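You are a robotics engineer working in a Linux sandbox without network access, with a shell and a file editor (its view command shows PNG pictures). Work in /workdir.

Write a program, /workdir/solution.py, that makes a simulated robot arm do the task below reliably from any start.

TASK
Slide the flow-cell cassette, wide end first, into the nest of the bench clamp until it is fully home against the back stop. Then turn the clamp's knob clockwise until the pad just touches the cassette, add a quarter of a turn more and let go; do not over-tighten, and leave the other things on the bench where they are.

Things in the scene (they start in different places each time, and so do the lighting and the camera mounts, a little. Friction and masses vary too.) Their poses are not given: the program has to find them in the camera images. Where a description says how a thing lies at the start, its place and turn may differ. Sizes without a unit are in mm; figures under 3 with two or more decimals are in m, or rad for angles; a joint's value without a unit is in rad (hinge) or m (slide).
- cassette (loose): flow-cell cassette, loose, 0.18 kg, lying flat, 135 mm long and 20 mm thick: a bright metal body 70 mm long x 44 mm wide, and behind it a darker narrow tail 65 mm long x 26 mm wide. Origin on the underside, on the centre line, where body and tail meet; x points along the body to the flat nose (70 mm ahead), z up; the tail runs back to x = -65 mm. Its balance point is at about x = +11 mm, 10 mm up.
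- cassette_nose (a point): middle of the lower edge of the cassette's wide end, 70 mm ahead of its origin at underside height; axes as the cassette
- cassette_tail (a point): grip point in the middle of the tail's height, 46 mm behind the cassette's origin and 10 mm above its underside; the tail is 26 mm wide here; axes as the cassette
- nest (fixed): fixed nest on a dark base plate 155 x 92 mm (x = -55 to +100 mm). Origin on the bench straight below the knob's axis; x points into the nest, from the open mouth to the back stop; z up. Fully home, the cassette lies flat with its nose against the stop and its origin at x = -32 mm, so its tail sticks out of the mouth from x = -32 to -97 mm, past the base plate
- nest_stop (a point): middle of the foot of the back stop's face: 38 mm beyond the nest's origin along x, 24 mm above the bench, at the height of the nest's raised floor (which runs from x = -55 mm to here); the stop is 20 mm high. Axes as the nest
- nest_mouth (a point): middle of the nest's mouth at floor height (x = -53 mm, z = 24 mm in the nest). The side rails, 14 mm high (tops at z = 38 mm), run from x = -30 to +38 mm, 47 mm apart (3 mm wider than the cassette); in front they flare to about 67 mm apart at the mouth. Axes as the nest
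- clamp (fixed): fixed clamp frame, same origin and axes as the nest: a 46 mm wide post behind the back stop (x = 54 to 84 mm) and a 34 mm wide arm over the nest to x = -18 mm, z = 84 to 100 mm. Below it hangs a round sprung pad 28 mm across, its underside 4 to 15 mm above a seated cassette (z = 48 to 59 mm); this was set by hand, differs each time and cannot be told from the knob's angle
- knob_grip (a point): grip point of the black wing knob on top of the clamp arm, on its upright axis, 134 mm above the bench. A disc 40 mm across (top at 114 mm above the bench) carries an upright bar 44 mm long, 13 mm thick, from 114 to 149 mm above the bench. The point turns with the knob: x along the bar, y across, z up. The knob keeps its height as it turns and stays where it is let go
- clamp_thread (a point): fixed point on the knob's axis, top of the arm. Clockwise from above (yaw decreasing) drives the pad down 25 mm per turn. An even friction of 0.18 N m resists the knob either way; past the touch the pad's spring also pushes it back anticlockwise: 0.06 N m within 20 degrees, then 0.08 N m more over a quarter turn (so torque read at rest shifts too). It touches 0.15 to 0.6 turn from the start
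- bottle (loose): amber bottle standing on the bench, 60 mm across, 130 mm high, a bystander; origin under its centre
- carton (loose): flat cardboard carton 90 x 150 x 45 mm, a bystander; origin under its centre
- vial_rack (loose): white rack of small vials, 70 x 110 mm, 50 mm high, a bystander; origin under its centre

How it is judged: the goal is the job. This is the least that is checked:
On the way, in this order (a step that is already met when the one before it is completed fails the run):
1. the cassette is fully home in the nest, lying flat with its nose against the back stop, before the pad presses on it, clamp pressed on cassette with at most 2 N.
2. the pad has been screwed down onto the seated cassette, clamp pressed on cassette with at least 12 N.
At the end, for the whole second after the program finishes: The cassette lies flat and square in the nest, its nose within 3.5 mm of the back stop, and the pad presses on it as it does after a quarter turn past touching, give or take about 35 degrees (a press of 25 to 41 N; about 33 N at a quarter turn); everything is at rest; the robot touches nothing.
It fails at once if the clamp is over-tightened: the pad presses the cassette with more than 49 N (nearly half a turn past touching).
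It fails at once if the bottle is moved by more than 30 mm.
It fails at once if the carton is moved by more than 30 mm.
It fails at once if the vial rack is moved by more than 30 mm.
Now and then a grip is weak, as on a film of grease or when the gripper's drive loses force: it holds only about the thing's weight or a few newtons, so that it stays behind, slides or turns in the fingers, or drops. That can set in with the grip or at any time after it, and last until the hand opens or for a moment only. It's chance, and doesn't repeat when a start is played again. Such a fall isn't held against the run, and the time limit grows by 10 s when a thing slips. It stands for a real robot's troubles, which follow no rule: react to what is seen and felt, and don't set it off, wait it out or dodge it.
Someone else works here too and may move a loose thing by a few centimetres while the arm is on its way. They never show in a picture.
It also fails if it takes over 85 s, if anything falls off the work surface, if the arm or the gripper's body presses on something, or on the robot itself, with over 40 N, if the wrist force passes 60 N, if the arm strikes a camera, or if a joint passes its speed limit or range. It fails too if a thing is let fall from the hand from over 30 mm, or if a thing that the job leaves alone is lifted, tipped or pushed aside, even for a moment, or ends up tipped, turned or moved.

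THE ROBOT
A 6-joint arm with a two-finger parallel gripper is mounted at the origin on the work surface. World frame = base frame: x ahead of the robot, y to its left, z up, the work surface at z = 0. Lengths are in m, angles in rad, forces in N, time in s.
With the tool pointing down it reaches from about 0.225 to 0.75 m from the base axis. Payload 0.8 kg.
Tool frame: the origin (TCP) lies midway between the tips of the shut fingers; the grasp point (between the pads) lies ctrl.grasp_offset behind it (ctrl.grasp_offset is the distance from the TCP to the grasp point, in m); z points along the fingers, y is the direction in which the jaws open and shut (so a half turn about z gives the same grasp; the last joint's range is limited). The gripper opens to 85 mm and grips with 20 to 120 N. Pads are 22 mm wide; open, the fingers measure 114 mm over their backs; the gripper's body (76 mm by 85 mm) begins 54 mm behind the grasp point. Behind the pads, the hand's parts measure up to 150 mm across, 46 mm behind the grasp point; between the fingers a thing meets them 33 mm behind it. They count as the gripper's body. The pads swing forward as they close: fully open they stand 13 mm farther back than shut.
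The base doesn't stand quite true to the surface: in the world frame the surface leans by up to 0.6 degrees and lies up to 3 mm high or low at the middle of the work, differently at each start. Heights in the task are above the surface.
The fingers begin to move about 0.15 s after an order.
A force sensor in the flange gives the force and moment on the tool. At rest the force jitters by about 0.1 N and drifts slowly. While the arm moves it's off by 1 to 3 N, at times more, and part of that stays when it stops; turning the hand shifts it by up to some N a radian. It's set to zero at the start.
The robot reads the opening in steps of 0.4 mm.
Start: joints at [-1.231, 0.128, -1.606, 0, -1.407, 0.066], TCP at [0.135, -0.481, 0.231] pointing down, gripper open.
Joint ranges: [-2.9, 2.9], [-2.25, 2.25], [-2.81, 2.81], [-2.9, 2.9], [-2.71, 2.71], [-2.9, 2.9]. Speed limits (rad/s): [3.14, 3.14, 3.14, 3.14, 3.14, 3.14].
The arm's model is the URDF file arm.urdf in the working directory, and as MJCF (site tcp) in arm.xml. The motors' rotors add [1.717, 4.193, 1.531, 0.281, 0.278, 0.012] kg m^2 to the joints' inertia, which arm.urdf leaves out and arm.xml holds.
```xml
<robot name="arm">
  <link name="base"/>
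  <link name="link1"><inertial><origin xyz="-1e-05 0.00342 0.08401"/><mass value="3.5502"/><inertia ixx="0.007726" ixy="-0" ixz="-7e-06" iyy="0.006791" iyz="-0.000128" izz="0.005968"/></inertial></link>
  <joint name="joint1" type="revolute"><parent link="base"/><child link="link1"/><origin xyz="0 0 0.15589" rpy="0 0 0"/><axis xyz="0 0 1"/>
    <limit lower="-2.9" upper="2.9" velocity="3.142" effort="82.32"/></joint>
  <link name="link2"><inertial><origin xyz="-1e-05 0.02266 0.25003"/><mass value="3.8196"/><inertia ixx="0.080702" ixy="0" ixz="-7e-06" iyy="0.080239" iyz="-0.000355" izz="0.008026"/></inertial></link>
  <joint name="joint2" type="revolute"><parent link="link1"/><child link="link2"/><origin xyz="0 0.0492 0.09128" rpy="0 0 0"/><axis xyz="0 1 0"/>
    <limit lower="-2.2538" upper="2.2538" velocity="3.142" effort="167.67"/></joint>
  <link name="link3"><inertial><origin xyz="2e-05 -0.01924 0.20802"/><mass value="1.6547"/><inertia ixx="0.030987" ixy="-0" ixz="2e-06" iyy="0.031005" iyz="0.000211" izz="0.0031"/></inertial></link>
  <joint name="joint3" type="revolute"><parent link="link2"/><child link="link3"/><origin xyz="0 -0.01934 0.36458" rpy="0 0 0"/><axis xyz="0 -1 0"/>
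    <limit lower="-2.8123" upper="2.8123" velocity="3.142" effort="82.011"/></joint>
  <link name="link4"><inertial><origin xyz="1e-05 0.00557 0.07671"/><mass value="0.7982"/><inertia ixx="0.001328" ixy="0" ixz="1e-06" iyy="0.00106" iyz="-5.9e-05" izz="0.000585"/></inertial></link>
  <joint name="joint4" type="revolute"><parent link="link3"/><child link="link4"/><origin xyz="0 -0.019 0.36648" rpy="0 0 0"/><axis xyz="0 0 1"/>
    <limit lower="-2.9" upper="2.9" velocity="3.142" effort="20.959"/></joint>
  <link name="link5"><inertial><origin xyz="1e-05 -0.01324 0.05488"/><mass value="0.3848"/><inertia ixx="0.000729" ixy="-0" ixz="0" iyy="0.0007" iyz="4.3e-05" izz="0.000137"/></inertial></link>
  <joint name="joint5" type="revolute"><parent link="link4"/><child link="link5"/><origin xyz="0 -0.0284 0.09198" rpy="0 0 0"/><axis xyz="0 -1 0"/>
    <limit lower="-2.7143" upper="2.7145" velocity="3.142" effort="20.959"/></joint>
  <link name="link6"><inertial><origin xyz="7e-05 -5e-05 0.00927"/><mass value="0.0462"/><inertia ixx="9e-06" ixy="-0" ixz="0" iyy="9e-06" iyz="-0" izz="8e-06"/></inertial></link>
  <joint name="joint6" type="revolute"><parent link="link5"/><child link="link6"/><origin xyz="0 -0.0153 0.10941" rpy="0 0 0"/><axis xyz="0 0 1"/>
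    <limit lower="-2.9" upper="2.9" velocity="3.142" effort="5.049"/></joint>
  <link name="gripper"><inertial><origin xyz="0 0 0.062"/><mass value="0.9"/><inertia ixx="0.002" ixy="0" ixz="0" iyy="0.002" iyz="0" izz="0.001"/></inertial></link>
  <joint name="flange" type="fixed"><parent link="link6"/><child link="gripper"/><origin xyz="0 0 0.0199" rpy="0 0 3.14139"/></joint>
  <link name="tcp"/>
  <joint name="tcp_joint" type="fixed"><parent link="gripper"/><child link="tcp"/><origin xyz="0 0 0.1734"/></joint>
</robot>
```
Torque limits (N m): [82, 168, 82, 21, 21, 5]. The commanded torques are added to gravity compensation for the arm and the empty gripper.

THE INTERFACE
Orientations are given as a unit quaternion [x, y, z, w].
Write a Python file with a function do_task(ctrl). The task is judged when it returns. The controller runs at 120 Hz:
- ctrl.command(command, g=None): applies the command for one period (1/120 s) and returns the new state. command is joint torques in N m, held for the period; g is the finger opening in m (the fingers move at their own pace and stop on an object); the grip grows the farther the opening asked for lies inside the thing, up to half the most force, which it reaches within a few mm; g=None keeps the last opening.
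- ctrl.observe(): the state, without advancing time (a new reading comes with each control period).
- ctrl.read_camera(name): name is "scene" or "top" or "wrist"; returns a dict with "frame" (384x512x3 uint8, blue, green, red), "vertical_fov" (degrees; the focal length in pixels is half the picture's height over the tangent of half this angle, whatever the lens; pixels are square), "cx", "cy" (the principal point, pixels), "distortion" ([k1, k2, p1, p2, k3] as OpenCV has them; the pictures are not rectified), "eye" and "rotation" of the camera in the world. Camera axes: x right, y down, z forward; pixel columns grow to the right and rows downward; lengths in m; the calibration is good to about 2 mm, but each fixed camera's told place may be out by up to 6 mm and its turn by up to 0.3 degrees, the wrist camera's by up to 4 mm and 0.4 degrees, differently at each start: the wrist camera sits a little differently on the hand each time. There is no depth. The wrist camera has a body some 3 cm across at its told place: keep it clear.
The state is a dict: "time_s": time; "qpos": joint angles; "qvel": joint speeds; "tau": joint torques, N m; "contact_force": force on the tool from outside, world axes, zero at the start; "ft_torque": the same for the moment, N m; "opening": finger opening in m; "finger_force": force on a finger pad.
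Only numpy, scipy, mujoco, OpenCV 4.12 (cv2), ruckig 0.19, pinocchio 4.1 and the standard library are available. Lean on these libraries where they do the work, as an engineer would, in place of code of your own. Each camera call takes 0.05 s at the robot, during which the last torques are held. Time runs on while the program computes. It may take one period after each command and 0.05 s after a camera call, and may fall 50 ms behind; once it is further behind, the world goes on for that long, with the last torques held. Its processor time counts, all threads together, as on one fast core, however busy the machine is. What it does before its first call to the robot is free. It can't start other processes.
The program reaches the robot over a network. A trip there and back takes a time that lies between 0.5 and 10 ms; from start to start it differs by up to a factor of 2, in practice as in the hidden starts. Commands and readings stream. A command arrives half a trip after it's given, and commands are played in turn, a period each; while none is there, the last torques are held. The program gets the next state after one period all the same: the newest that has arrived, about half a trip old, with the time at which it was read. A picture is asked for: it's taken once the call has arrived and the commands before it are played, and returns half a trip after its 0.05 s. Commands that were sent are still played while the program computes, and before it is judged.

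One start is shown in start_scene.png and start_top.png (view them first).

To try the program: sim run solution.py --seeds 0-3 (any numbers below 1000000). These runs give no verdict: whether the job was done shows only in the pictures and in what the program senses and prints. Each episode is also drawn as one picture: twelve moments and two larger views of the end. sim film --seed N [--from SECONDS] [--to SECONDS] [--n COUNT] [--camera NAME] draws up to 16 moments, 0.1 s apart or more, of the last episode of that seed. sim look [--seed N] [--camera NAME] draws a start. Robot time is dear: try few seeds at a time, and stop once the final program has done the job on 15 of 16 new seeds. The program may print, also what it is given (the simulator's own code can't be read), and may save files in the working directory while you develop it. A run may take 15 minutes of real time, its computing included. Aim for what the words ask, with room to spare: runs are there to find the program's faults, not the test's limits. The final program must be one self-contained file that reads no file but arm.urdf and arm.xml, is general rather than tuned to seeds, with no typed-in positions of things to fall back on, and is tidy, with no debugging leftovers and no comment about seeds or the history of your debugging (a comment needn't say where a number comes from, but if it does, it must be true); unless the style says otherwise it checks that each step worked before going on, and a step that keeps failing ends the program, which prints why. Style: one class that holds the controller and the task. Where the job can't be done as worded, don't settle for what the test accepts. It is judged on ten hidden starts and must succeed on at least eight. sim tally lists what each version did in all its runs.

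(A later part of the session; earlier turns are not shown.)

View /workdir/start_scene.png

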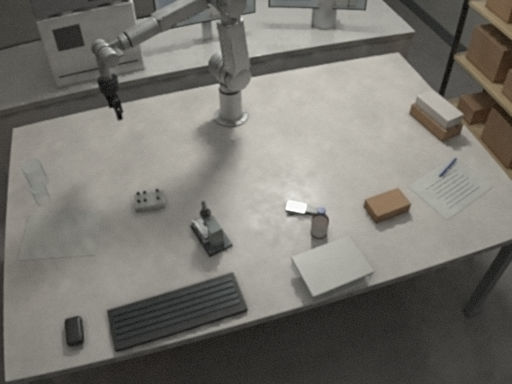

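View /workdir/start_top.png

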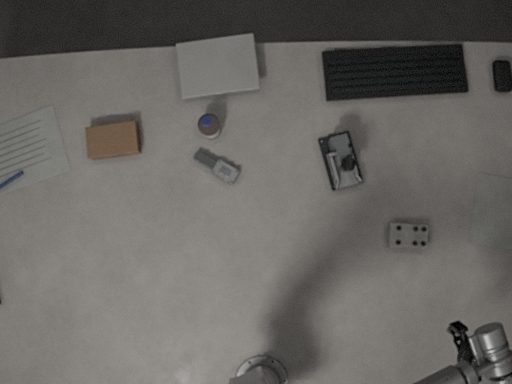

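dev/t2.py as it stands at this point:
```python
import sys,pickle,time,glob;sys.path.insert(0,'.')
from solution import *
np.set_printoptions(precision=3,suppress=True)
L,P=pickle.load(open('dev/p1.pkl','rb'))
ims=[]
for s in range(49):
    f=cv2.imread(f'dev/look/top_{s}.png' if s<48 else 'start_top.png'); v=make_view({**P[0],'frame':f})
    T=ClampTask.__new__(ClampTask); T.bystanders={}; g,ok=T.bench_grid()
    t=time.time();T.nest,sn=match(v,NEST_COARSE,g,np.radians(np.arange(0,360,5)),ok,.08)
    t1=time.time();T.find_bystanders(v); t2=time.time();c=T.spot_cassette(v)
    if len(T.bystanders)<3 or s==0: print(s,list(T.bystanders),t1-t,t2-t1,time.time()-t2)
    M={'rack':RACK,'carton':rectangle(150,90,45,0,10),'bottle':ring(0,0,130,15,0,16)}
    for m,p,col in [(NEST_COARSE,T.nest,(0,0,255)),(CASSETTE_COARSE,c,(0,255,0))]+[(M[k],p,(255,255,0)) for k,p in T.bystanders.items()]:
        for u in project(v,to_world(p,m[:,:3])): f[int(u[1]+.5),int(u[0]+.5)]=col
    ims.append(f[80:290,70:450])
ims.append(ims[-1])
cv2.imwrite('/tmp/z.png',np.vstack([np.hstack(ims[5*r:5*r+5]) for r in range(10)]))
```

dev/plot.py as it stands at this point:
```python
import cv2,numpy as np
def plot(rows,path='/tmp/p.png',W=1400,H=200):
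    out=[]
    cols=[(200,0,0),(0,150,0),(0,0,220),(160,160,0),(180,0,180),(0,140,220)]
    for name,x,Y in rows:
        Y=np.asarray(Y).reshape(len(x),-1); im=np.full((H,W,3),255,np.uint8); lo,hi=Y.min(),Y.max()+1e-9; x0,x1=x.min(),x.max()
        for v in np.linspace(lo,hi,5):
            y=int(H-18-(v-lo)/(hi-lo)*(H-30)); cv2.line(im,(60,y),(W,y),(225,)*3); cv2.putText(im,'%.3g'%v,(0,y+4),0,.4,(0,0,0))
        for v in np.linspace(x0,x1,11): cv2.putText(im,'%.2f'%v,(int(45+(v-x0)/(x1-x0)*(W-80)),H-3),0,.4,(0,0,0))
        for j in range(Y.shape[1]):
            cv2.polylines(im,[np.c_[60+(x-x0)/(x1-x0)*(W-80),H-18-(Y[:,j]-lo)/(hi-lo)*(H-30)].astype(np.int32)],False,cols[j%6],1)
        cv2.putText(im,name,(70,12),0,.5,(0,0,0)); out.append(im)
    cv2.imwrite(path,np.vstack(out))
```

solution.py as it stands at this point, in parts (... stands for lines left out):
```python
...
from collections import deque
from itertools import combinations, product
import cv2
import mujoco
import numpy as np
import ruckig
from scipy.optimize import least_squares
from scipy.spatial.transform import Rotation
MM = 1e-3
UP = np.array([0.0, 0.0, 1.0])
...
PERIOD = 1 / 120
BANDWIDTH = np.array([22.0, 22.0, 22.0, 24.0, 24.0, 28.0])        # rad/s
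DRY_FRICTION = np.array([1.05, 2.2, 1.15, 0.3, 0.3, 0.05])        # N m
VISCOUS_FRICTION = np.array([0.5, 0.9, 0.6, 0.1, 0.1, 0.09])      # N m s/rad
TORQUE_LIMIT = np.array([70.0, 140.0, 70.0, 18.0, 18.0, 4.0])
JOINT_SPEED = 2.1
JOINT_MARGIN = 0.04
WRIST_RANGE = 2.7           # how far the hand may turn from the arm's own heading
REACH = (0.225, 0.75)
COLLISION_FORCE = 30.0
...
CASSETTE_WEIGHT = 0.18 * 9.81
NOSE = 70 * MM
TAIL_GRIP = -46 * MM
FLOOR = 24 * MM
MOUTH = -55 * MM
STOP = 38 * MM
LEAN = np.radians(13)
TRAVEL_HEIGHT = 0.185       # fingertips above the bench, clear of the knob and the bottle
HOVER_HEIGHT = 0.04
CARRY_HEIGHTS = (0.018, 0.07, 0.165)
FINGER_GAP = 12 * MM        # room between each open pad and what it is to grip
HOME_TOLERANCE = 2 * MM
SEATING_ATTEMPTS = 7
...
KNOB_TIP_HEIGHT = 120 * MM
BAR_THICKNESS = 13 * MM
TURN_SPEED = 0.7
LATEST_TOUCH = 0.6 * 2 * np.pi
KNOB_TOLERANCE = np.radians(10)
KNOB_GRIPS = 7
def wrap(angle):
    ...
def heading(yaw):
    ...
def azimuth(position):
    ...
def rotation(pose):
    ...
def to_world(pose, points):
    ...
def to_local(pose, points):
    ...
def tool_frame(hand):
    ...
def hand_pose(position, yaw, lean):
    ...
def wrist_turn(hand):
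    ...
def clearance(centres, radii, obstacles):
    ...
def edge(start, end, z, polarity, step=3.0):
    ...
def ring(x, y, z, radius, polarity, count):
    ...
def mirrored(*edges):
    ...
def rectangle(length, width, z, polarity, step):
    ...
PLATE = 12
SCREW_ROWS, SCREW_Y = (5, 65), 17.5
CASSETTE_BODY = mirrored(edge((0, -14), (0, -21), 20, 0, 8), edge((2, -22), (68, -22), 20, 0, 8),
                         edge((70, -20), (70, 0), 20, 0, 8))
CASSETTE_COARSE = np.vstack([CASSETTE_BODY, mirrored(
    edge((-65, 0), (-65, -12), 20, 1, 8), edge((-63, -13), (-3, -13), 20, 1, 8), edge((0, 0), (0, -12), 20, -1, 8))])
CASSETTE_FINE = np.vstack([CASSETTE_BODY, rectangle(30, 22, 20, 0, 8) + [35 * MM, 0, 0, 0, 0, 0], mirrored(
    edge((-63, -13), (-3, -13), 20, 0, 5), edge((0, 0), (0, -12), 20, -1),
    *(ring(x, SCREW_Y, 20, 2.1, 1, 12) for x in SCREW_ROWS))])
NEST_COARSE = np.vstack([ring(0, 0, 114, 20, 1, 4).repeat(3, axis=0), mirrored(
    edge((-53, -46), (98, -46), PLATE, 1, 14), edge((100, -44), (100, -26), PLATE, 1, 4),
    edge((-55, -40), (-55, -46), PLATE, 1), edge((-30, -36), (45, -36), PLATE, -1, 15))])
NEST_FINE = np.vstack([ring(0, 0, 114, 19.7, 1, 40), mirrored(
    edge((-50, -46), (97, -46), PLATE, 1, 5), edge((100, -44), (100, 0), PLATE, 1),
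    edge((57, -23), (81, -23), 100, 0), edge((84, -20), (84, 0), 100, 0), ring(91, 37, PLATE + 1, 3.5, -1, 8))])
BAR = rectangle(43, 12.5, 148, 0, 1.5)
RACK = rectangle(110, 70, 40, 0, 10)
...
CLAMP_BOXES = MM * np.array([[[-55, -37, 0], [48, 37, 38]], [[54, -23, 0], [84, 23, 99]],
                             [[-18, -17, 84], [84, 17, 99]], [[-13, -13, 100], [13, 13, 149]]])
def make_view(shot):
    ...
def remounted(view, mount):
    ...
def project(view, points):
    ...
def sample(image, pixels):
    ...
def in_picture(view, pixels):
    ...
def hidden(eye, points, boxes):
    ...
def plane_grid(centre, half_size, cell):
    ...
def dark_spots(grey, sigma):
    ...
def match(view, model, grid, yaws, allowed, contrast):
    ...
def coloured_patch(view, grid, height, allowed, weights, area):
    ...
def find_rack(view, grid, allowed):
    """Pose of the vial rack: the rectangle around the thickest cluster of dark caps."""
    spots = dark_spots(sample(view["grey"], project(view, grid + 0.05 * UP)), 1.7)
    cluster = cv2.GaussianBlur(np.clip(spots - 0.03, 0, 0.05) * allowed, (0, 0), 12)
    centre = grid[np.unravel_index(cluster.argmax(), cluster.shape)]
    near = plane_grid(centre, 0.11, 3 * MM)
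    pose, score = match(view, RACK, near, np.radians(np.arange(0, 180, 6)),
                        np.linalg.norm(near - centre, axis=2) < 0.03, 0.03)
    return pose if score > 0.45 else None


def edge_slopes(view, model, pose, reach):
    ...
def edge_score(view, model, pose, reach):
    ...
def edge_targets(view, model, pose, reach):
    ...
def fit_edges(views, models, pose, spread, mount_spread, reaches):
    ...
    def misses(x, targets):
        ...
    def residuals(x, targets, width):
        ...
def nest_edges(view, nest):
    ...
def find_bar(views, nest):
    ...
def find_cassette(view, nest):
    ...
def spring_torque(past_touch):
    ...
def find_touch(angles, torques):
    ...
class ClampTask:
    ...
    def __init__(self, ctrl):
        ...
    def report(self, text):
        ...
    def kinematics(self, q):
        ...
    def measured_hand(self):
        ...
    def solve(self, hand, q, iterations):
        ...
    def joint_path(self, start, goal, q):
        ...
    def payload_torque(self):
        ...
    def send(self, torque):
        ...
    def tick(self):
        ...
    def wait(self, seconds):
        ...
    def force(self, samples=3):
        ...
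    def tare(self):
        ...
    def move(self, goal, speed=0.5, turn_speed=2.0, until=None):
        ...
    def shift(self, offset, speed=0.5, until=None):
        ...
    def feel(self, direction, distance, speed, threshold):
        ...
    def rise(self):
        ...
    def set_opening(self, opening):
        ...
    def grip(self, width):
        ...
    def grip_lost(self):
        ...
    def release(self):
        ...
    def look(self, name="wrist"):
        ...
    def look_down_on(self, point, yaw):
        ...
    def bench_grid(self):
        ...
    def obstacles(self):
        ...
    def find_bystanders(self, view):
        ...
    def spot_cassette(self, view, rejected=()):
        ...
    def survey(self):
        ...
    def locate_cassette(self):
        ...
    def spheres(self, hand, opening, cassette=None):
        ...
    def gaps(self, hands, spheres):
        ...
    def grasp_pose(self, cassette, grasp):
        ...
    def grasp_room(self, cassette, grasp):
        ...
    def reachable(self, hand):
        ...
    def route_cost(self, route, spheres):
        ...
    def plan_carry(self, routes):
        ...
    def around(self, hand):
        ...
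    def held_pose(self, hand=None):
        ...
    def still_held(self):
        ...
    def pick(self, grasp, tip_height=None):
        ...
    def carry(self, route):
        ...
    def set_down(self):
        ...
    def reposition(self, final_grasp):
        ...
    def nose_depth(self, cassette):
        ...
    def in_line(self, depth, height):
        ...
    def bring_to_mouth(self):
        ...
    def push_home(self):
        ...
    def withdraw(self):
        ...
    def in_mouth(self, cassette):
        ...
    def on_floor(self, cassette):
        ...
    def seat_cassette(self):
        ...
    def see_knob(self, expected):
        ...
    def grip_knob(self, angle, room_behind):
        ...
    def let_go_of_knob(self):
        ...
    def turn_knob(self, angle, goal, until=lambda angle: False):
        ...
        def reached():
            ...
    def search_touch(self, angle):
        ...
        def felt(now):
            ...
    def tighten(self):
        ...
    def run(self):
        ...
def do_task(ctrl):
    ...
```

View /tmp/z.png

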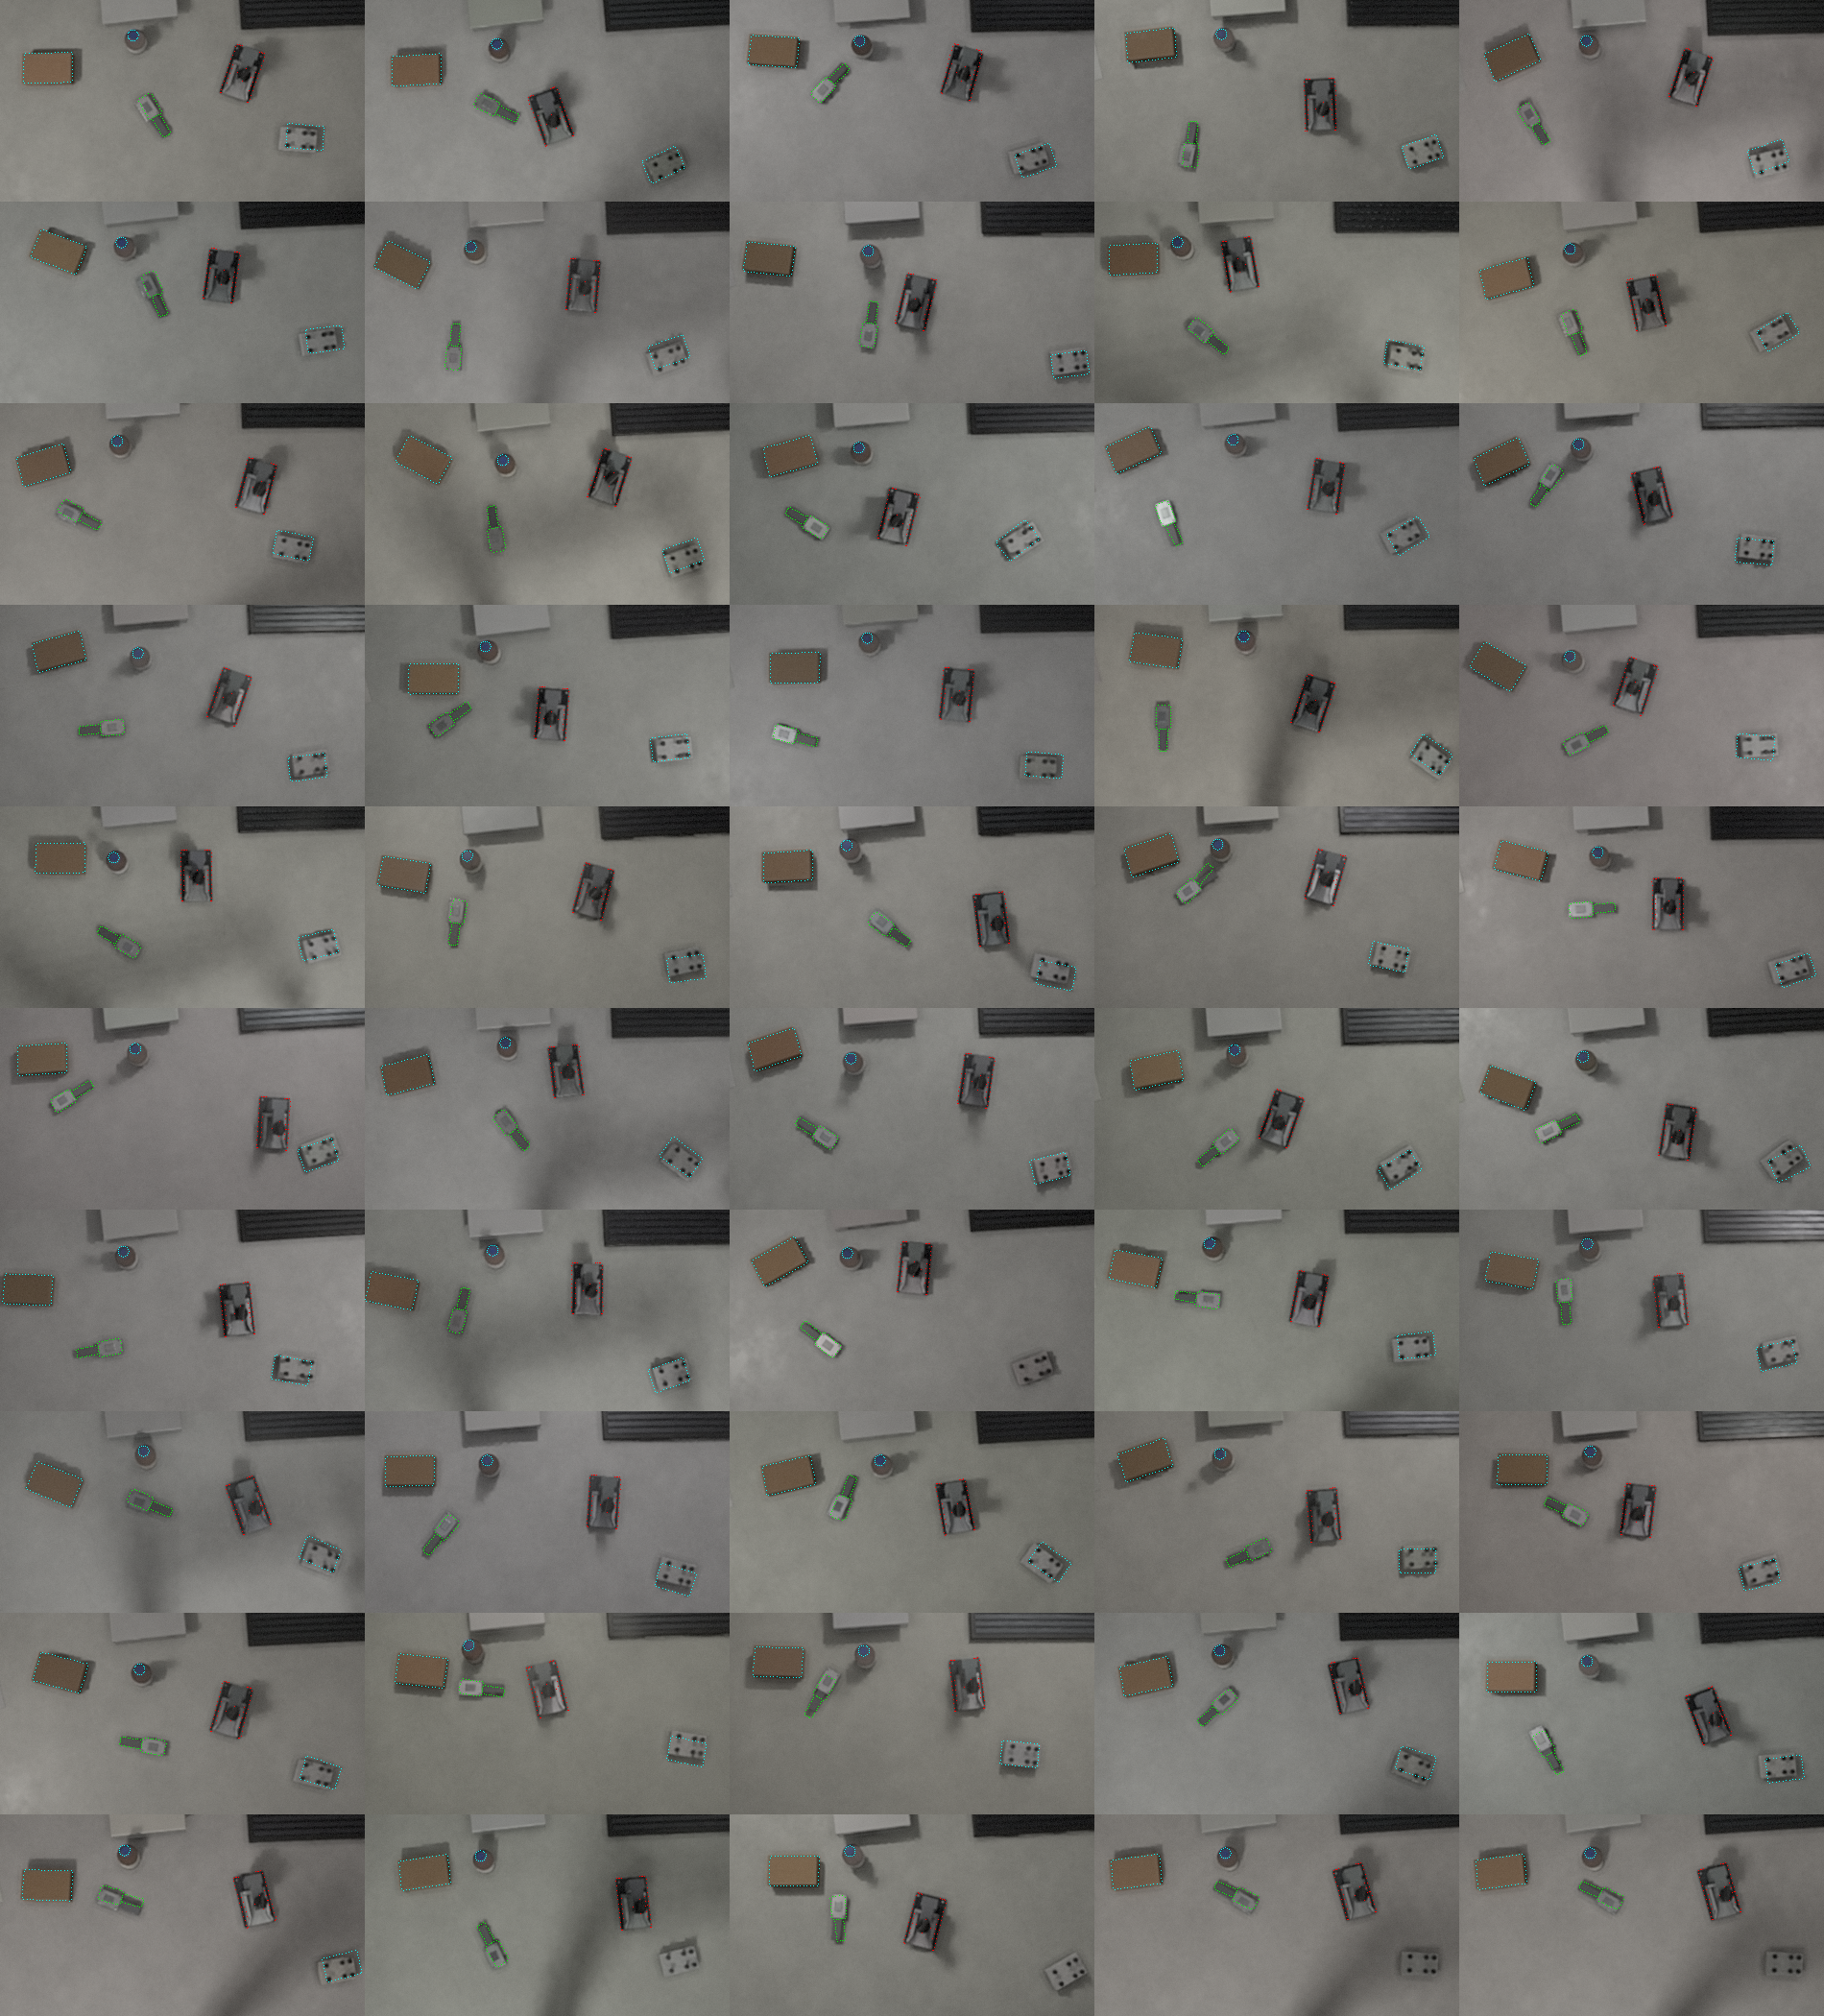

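```bash
cd /workdir; python - <<'E'
s=open('solution.py').read()
s=s.replace('''    spots = dark_spots(sample(view["grey"], project(view, grid + 0.05 * UP)), 1.7)
    cluster = cv2.GaussianBlur(np.clip(spots - 0.03, 0, 0.05) * allowed, (0, 0), 12)
''','''    grey = sample(view["grey"], project(view, grid + 0.05 * UP))
    on_light = cv2.erode(cv2.blur(grey, (11, 11)), np.ones((9, 9))) > 0.5 * np.median(grey)
    cluster = cv2.GaussianBlur(np.clip(dark_spots(grey, 1.7) - 0.05, 0, 0.08) * (allowed & on_light), (0, 0), 12)
''')
open('solution.py','w').write(s)
E
sed -i 's/^    M={/    print(s,T.bystanders.get("rack",np.zeros(2))[:2],end=" ")\n    M={/' dev/t2.py; python dev/t2.py; sim run dev/dbg.py --seeds 0
```

```text
0 ['carton', 'bottle', 'rack'] 0.32949161529541016 0.07323241233825684 0.24787354469299316
0 [ 0.476 -0.388] 1 [ 0.395 -0.367] 2 [ 0.407 -0.391] 3 [ 0.431 -0.457] 4 [ 0.419 -0.4  ] 5 [ 0.473 -0.448] 6 [ 0.437 -0.385] 7 [ 0.398 -0.493] 8 [ 0.428 -0.4  ] 9 [ 0.497 -0.406] 10 [ 0.461 -0.352] 11 [ 0.431 -0.427] 12 [ 0.476 -0.337] 13 [ 0.488 -0.415] 14 [ 0.443 -0.358] 15 [ 0.401 -0.394] 16 [ 0.458 -0.388] 17 [ 0.407 -0.415] 18 [ 0.437 -0.484] 19 [ 0.461 -0.361] 20 [ 0.17  -0.571] 21 [ 0.401 -0.436] 22 [ 0.38  -0.451] 23 [ 0.437 -0.355] 24 [ 0.395 -0.481] 25 [ 0.446 -0.427] 26 [ 0.44  -0.421] 27 [ 0.407 -0.433] 28 [ 0.404 -0.388] 29 [ 0.419 -0.463] 30 [ 0.407 -0.346] 31 [ 0.392 -0.385] 32 [ 0.41 -0.4 ] 33 [ 0.479 -0.439] 34 [ 0.449 -0.424] 35 [ 0.458 -0.433] 36 [ 0.383 -0.403] 37 [ 0.434 -0.433] 38 [ 0.428 -0.442] 39 [ 0.398 -0.373] 40 [ 0.407 -0.433] 41 [ 0.47  -0.439] 42 [ 0.464 -0.343] 43 [ 0.437 -0.436] 44 [ 0.419 -0.448] 45 [ 0.431 -0.499] 46 [ 0.47  -0.427] 47 [ 0.41  -0.475] 48 [ 0.449 -0.445] seed 0: ran (68.48 s, 1.55 s of it while the program computed)
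  peaks (forces smoothed over 0.04 s; joint_speed as a share of its limit): {'wrist_N': 14.23, 'joint_speed': 0.63}
  printed:
       nestfit (array([ 0.6444, -0.2026, -0.001 , -0.336 ,  0.    ,  0.0035]), array([-0.0026, -0.0009, -0.0003,  0.0033,  0.004 ,  0.0002]), np.float64(0.8693467336683417))
      5.6 s  nest at [ 0.644 -0.203 -0.001 -0.336]; also seen: carton, bottle, rack
       cas [0.99 0.99 0.9 ] rel hand mm [  75.8   38.4 -187.5] yaw -5.9 pitch 0.2 z -3.5
       cas [0.93 0.92 0.91] rel hand mm [ 45.2  -1.5 -37. ] yaw -0.0 pitch 0.2 z -0.3
       10.6 feel [0.4963 0.0287 0.0015]
       11.3 grip 24.7 61.6N
       cas [0.85 0.83 0.76] rel hand mm [45.9 -0.5 -6.6] yaw 0.2 pitch 0.5 z 0.8
       route 109 3 z 0.025 [0.6302 0.0179]
       cas [0.86 0.86 0.83] rel hand mm [46.1 -0.5 -7.3] yaw 0.2 pitch 0.2 z 17.7
       cas [0.86 0.86 0.89] rel hand mm [116.3  -0.4  -8.3] yaw -179.6 pitch -0.4 z 26.9
     14.3 s  the cassette slipped or is blocked: putting it down
       15.8 feel [ 0.4627 -0.1392  0.0064]
       cas [1.   1.   0.97] rel hand mm [  76.6   23.4 -189.1] yaw 0.2 pitch -0.1 z -5.0
       cas [0.87 0.87 0.91] rel hand mm [115.2  -1.  -36.8] yaw -179.8 pitch -0.0 z -2.0
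     19.4 s  the cassette has been moved
       cas [1. 1. 1.] rel hand mm [  73.    94.  -187.6] yaw -87.5 pitch -0.1 z -3.6
       cas [0.9  0.89 0.9 ] rel hand mm [ 47.4  -1.2 -38.3] yaw -0.0 pitch -0.1 z -2.1
       26.1 feel [ 0.4627 -0.1401  0.0007]
       26.8 grip 24.7 61.9N
       cas [0.81 0.81 0.84] rel hand mm [116.   -0.2  -8.3] yaw -179.6 pitch -0.6 z -1.7
       route 109 2 z 0.024 [4.4971 0.006 ]
       cas [0.84 0.8  0.82] rel hand mm [45.9 -0.7 -7.9] yaw 0.5 pitch 0.7 z 16.3
     27.6 s  the cassette slipped or is blocked: putting it down
       28.7 feel [ 0.4632 -0.1404  0.0065]
       cas [0.99 0.99 0.98] rel hand mm [  72.7   93.2 -187.4] yaw -86.9 pitch 0.0 z -3.4
       cas [0.91 0.92 0.77] rel hand mm [ 47.3  -1.2 -38.5] yaw -0.0 pitch -0.1 z -2.0
       35.9 feel [ 0.463  -0.1412  0.0006]
       36.6 grip 24.7 61.9N
       cas [0.88 0.88 0.81] rel hand mm [46.  -0.7 -7.8] yaw 0.3 pitch 0.2 z -1.3
       route 109 2 z 0.024 [0.2322 0.0163]
       cas [0.83 0.83 0.82] rel hand mm [45.9 -0.7 -7.7] yaw 0.4 pitch 0.8 z 16.4
       cas [0.81 0.81 0.81] rel hand mm [45.9 -0.8 -7.8] yaw 0.5 pitch 0.8 z 28.6
       cas [0.86 0.84 0.81] rel hand mm [45.9 -0.7 -7.5] yaw 0.4 pitch 1.0 z 28.7
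       40.5 feel [ 0.4994 -0.1518  0.0301]
       44.5 push depth 38.1 True
       cas [0.93 0.87 0.94] rel hand mm [  72.3   23.5 -162.8] yaw 0.1 pitch 9.8 z 21.2
     46.4 s  cassette in the nest, nose seen 3.8 mm from the stop
       cas [0.98 0.81 0.79] rel hand mm [ 47.7  -1.  -45.9] yaw -0.2 pitch 1.0 z 23.1
       49.2 grip 24.7 60.8N
       cas [0.95 0.69 0.28] rel hand mm [46.2 -0.7 -7.3] yaw 0.2 pitch 0.7 z 23.6
       50.3 push depth 38.1 True
       cas [0.96 0.9  0.94] rel hand mm [  76.1   23.6 -164.5] yaw -0.2 pitch 0.3 z 19.6
     52.1 s  cassette in the nest, nose seen -0.8 mm from the stop
       54.5 grip 12.3 63.4N
     58.2 s  pad touched after 79 degrees
       63.2 grip 12.3 63.7N
     66.9 s  knob seen 89 degrees past the touch
     66.9 s  done
        dev/log/644_202.pkl
seed 0 drawn, picture: /workdir/pics/film_3_0.png
1 run
```

```bash
cd /workdir; cat > dev/pl.py <<'E'
import sys,pickle;sys.path.insert(0,'dev')
from plot import *
D=pickle.load(open('dev/log/%s.pkl'%sys.argv[1],'rb'));L=D['L']
L=L[(L[:,0]>float(sys.argv[2]))&(L[:,0]<float(sys.argv[3]))];t=L[:,0]
plot([('q6',t,L[:,18]),('e',t,L[:,1:7]-L[:,13:19]),('cmd6,tau6,Tz',t,np.c_[L[:,30],L[:,36],L[:,42]]),('F',t,L[:,37:40]),('T',t,L[:,40:43]),('open',t,L[:,43]),('ff',t,L[:,44])],H=200)
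E
python dev/pl.py 644_202 53 66; cp /tmp/p.png /tmp/p1.png;  python dev/pl.py 644_202 35 46
```

View /tmp/p1.png

View /tmp/p.png

View /workdir/pics/film_3_0.png

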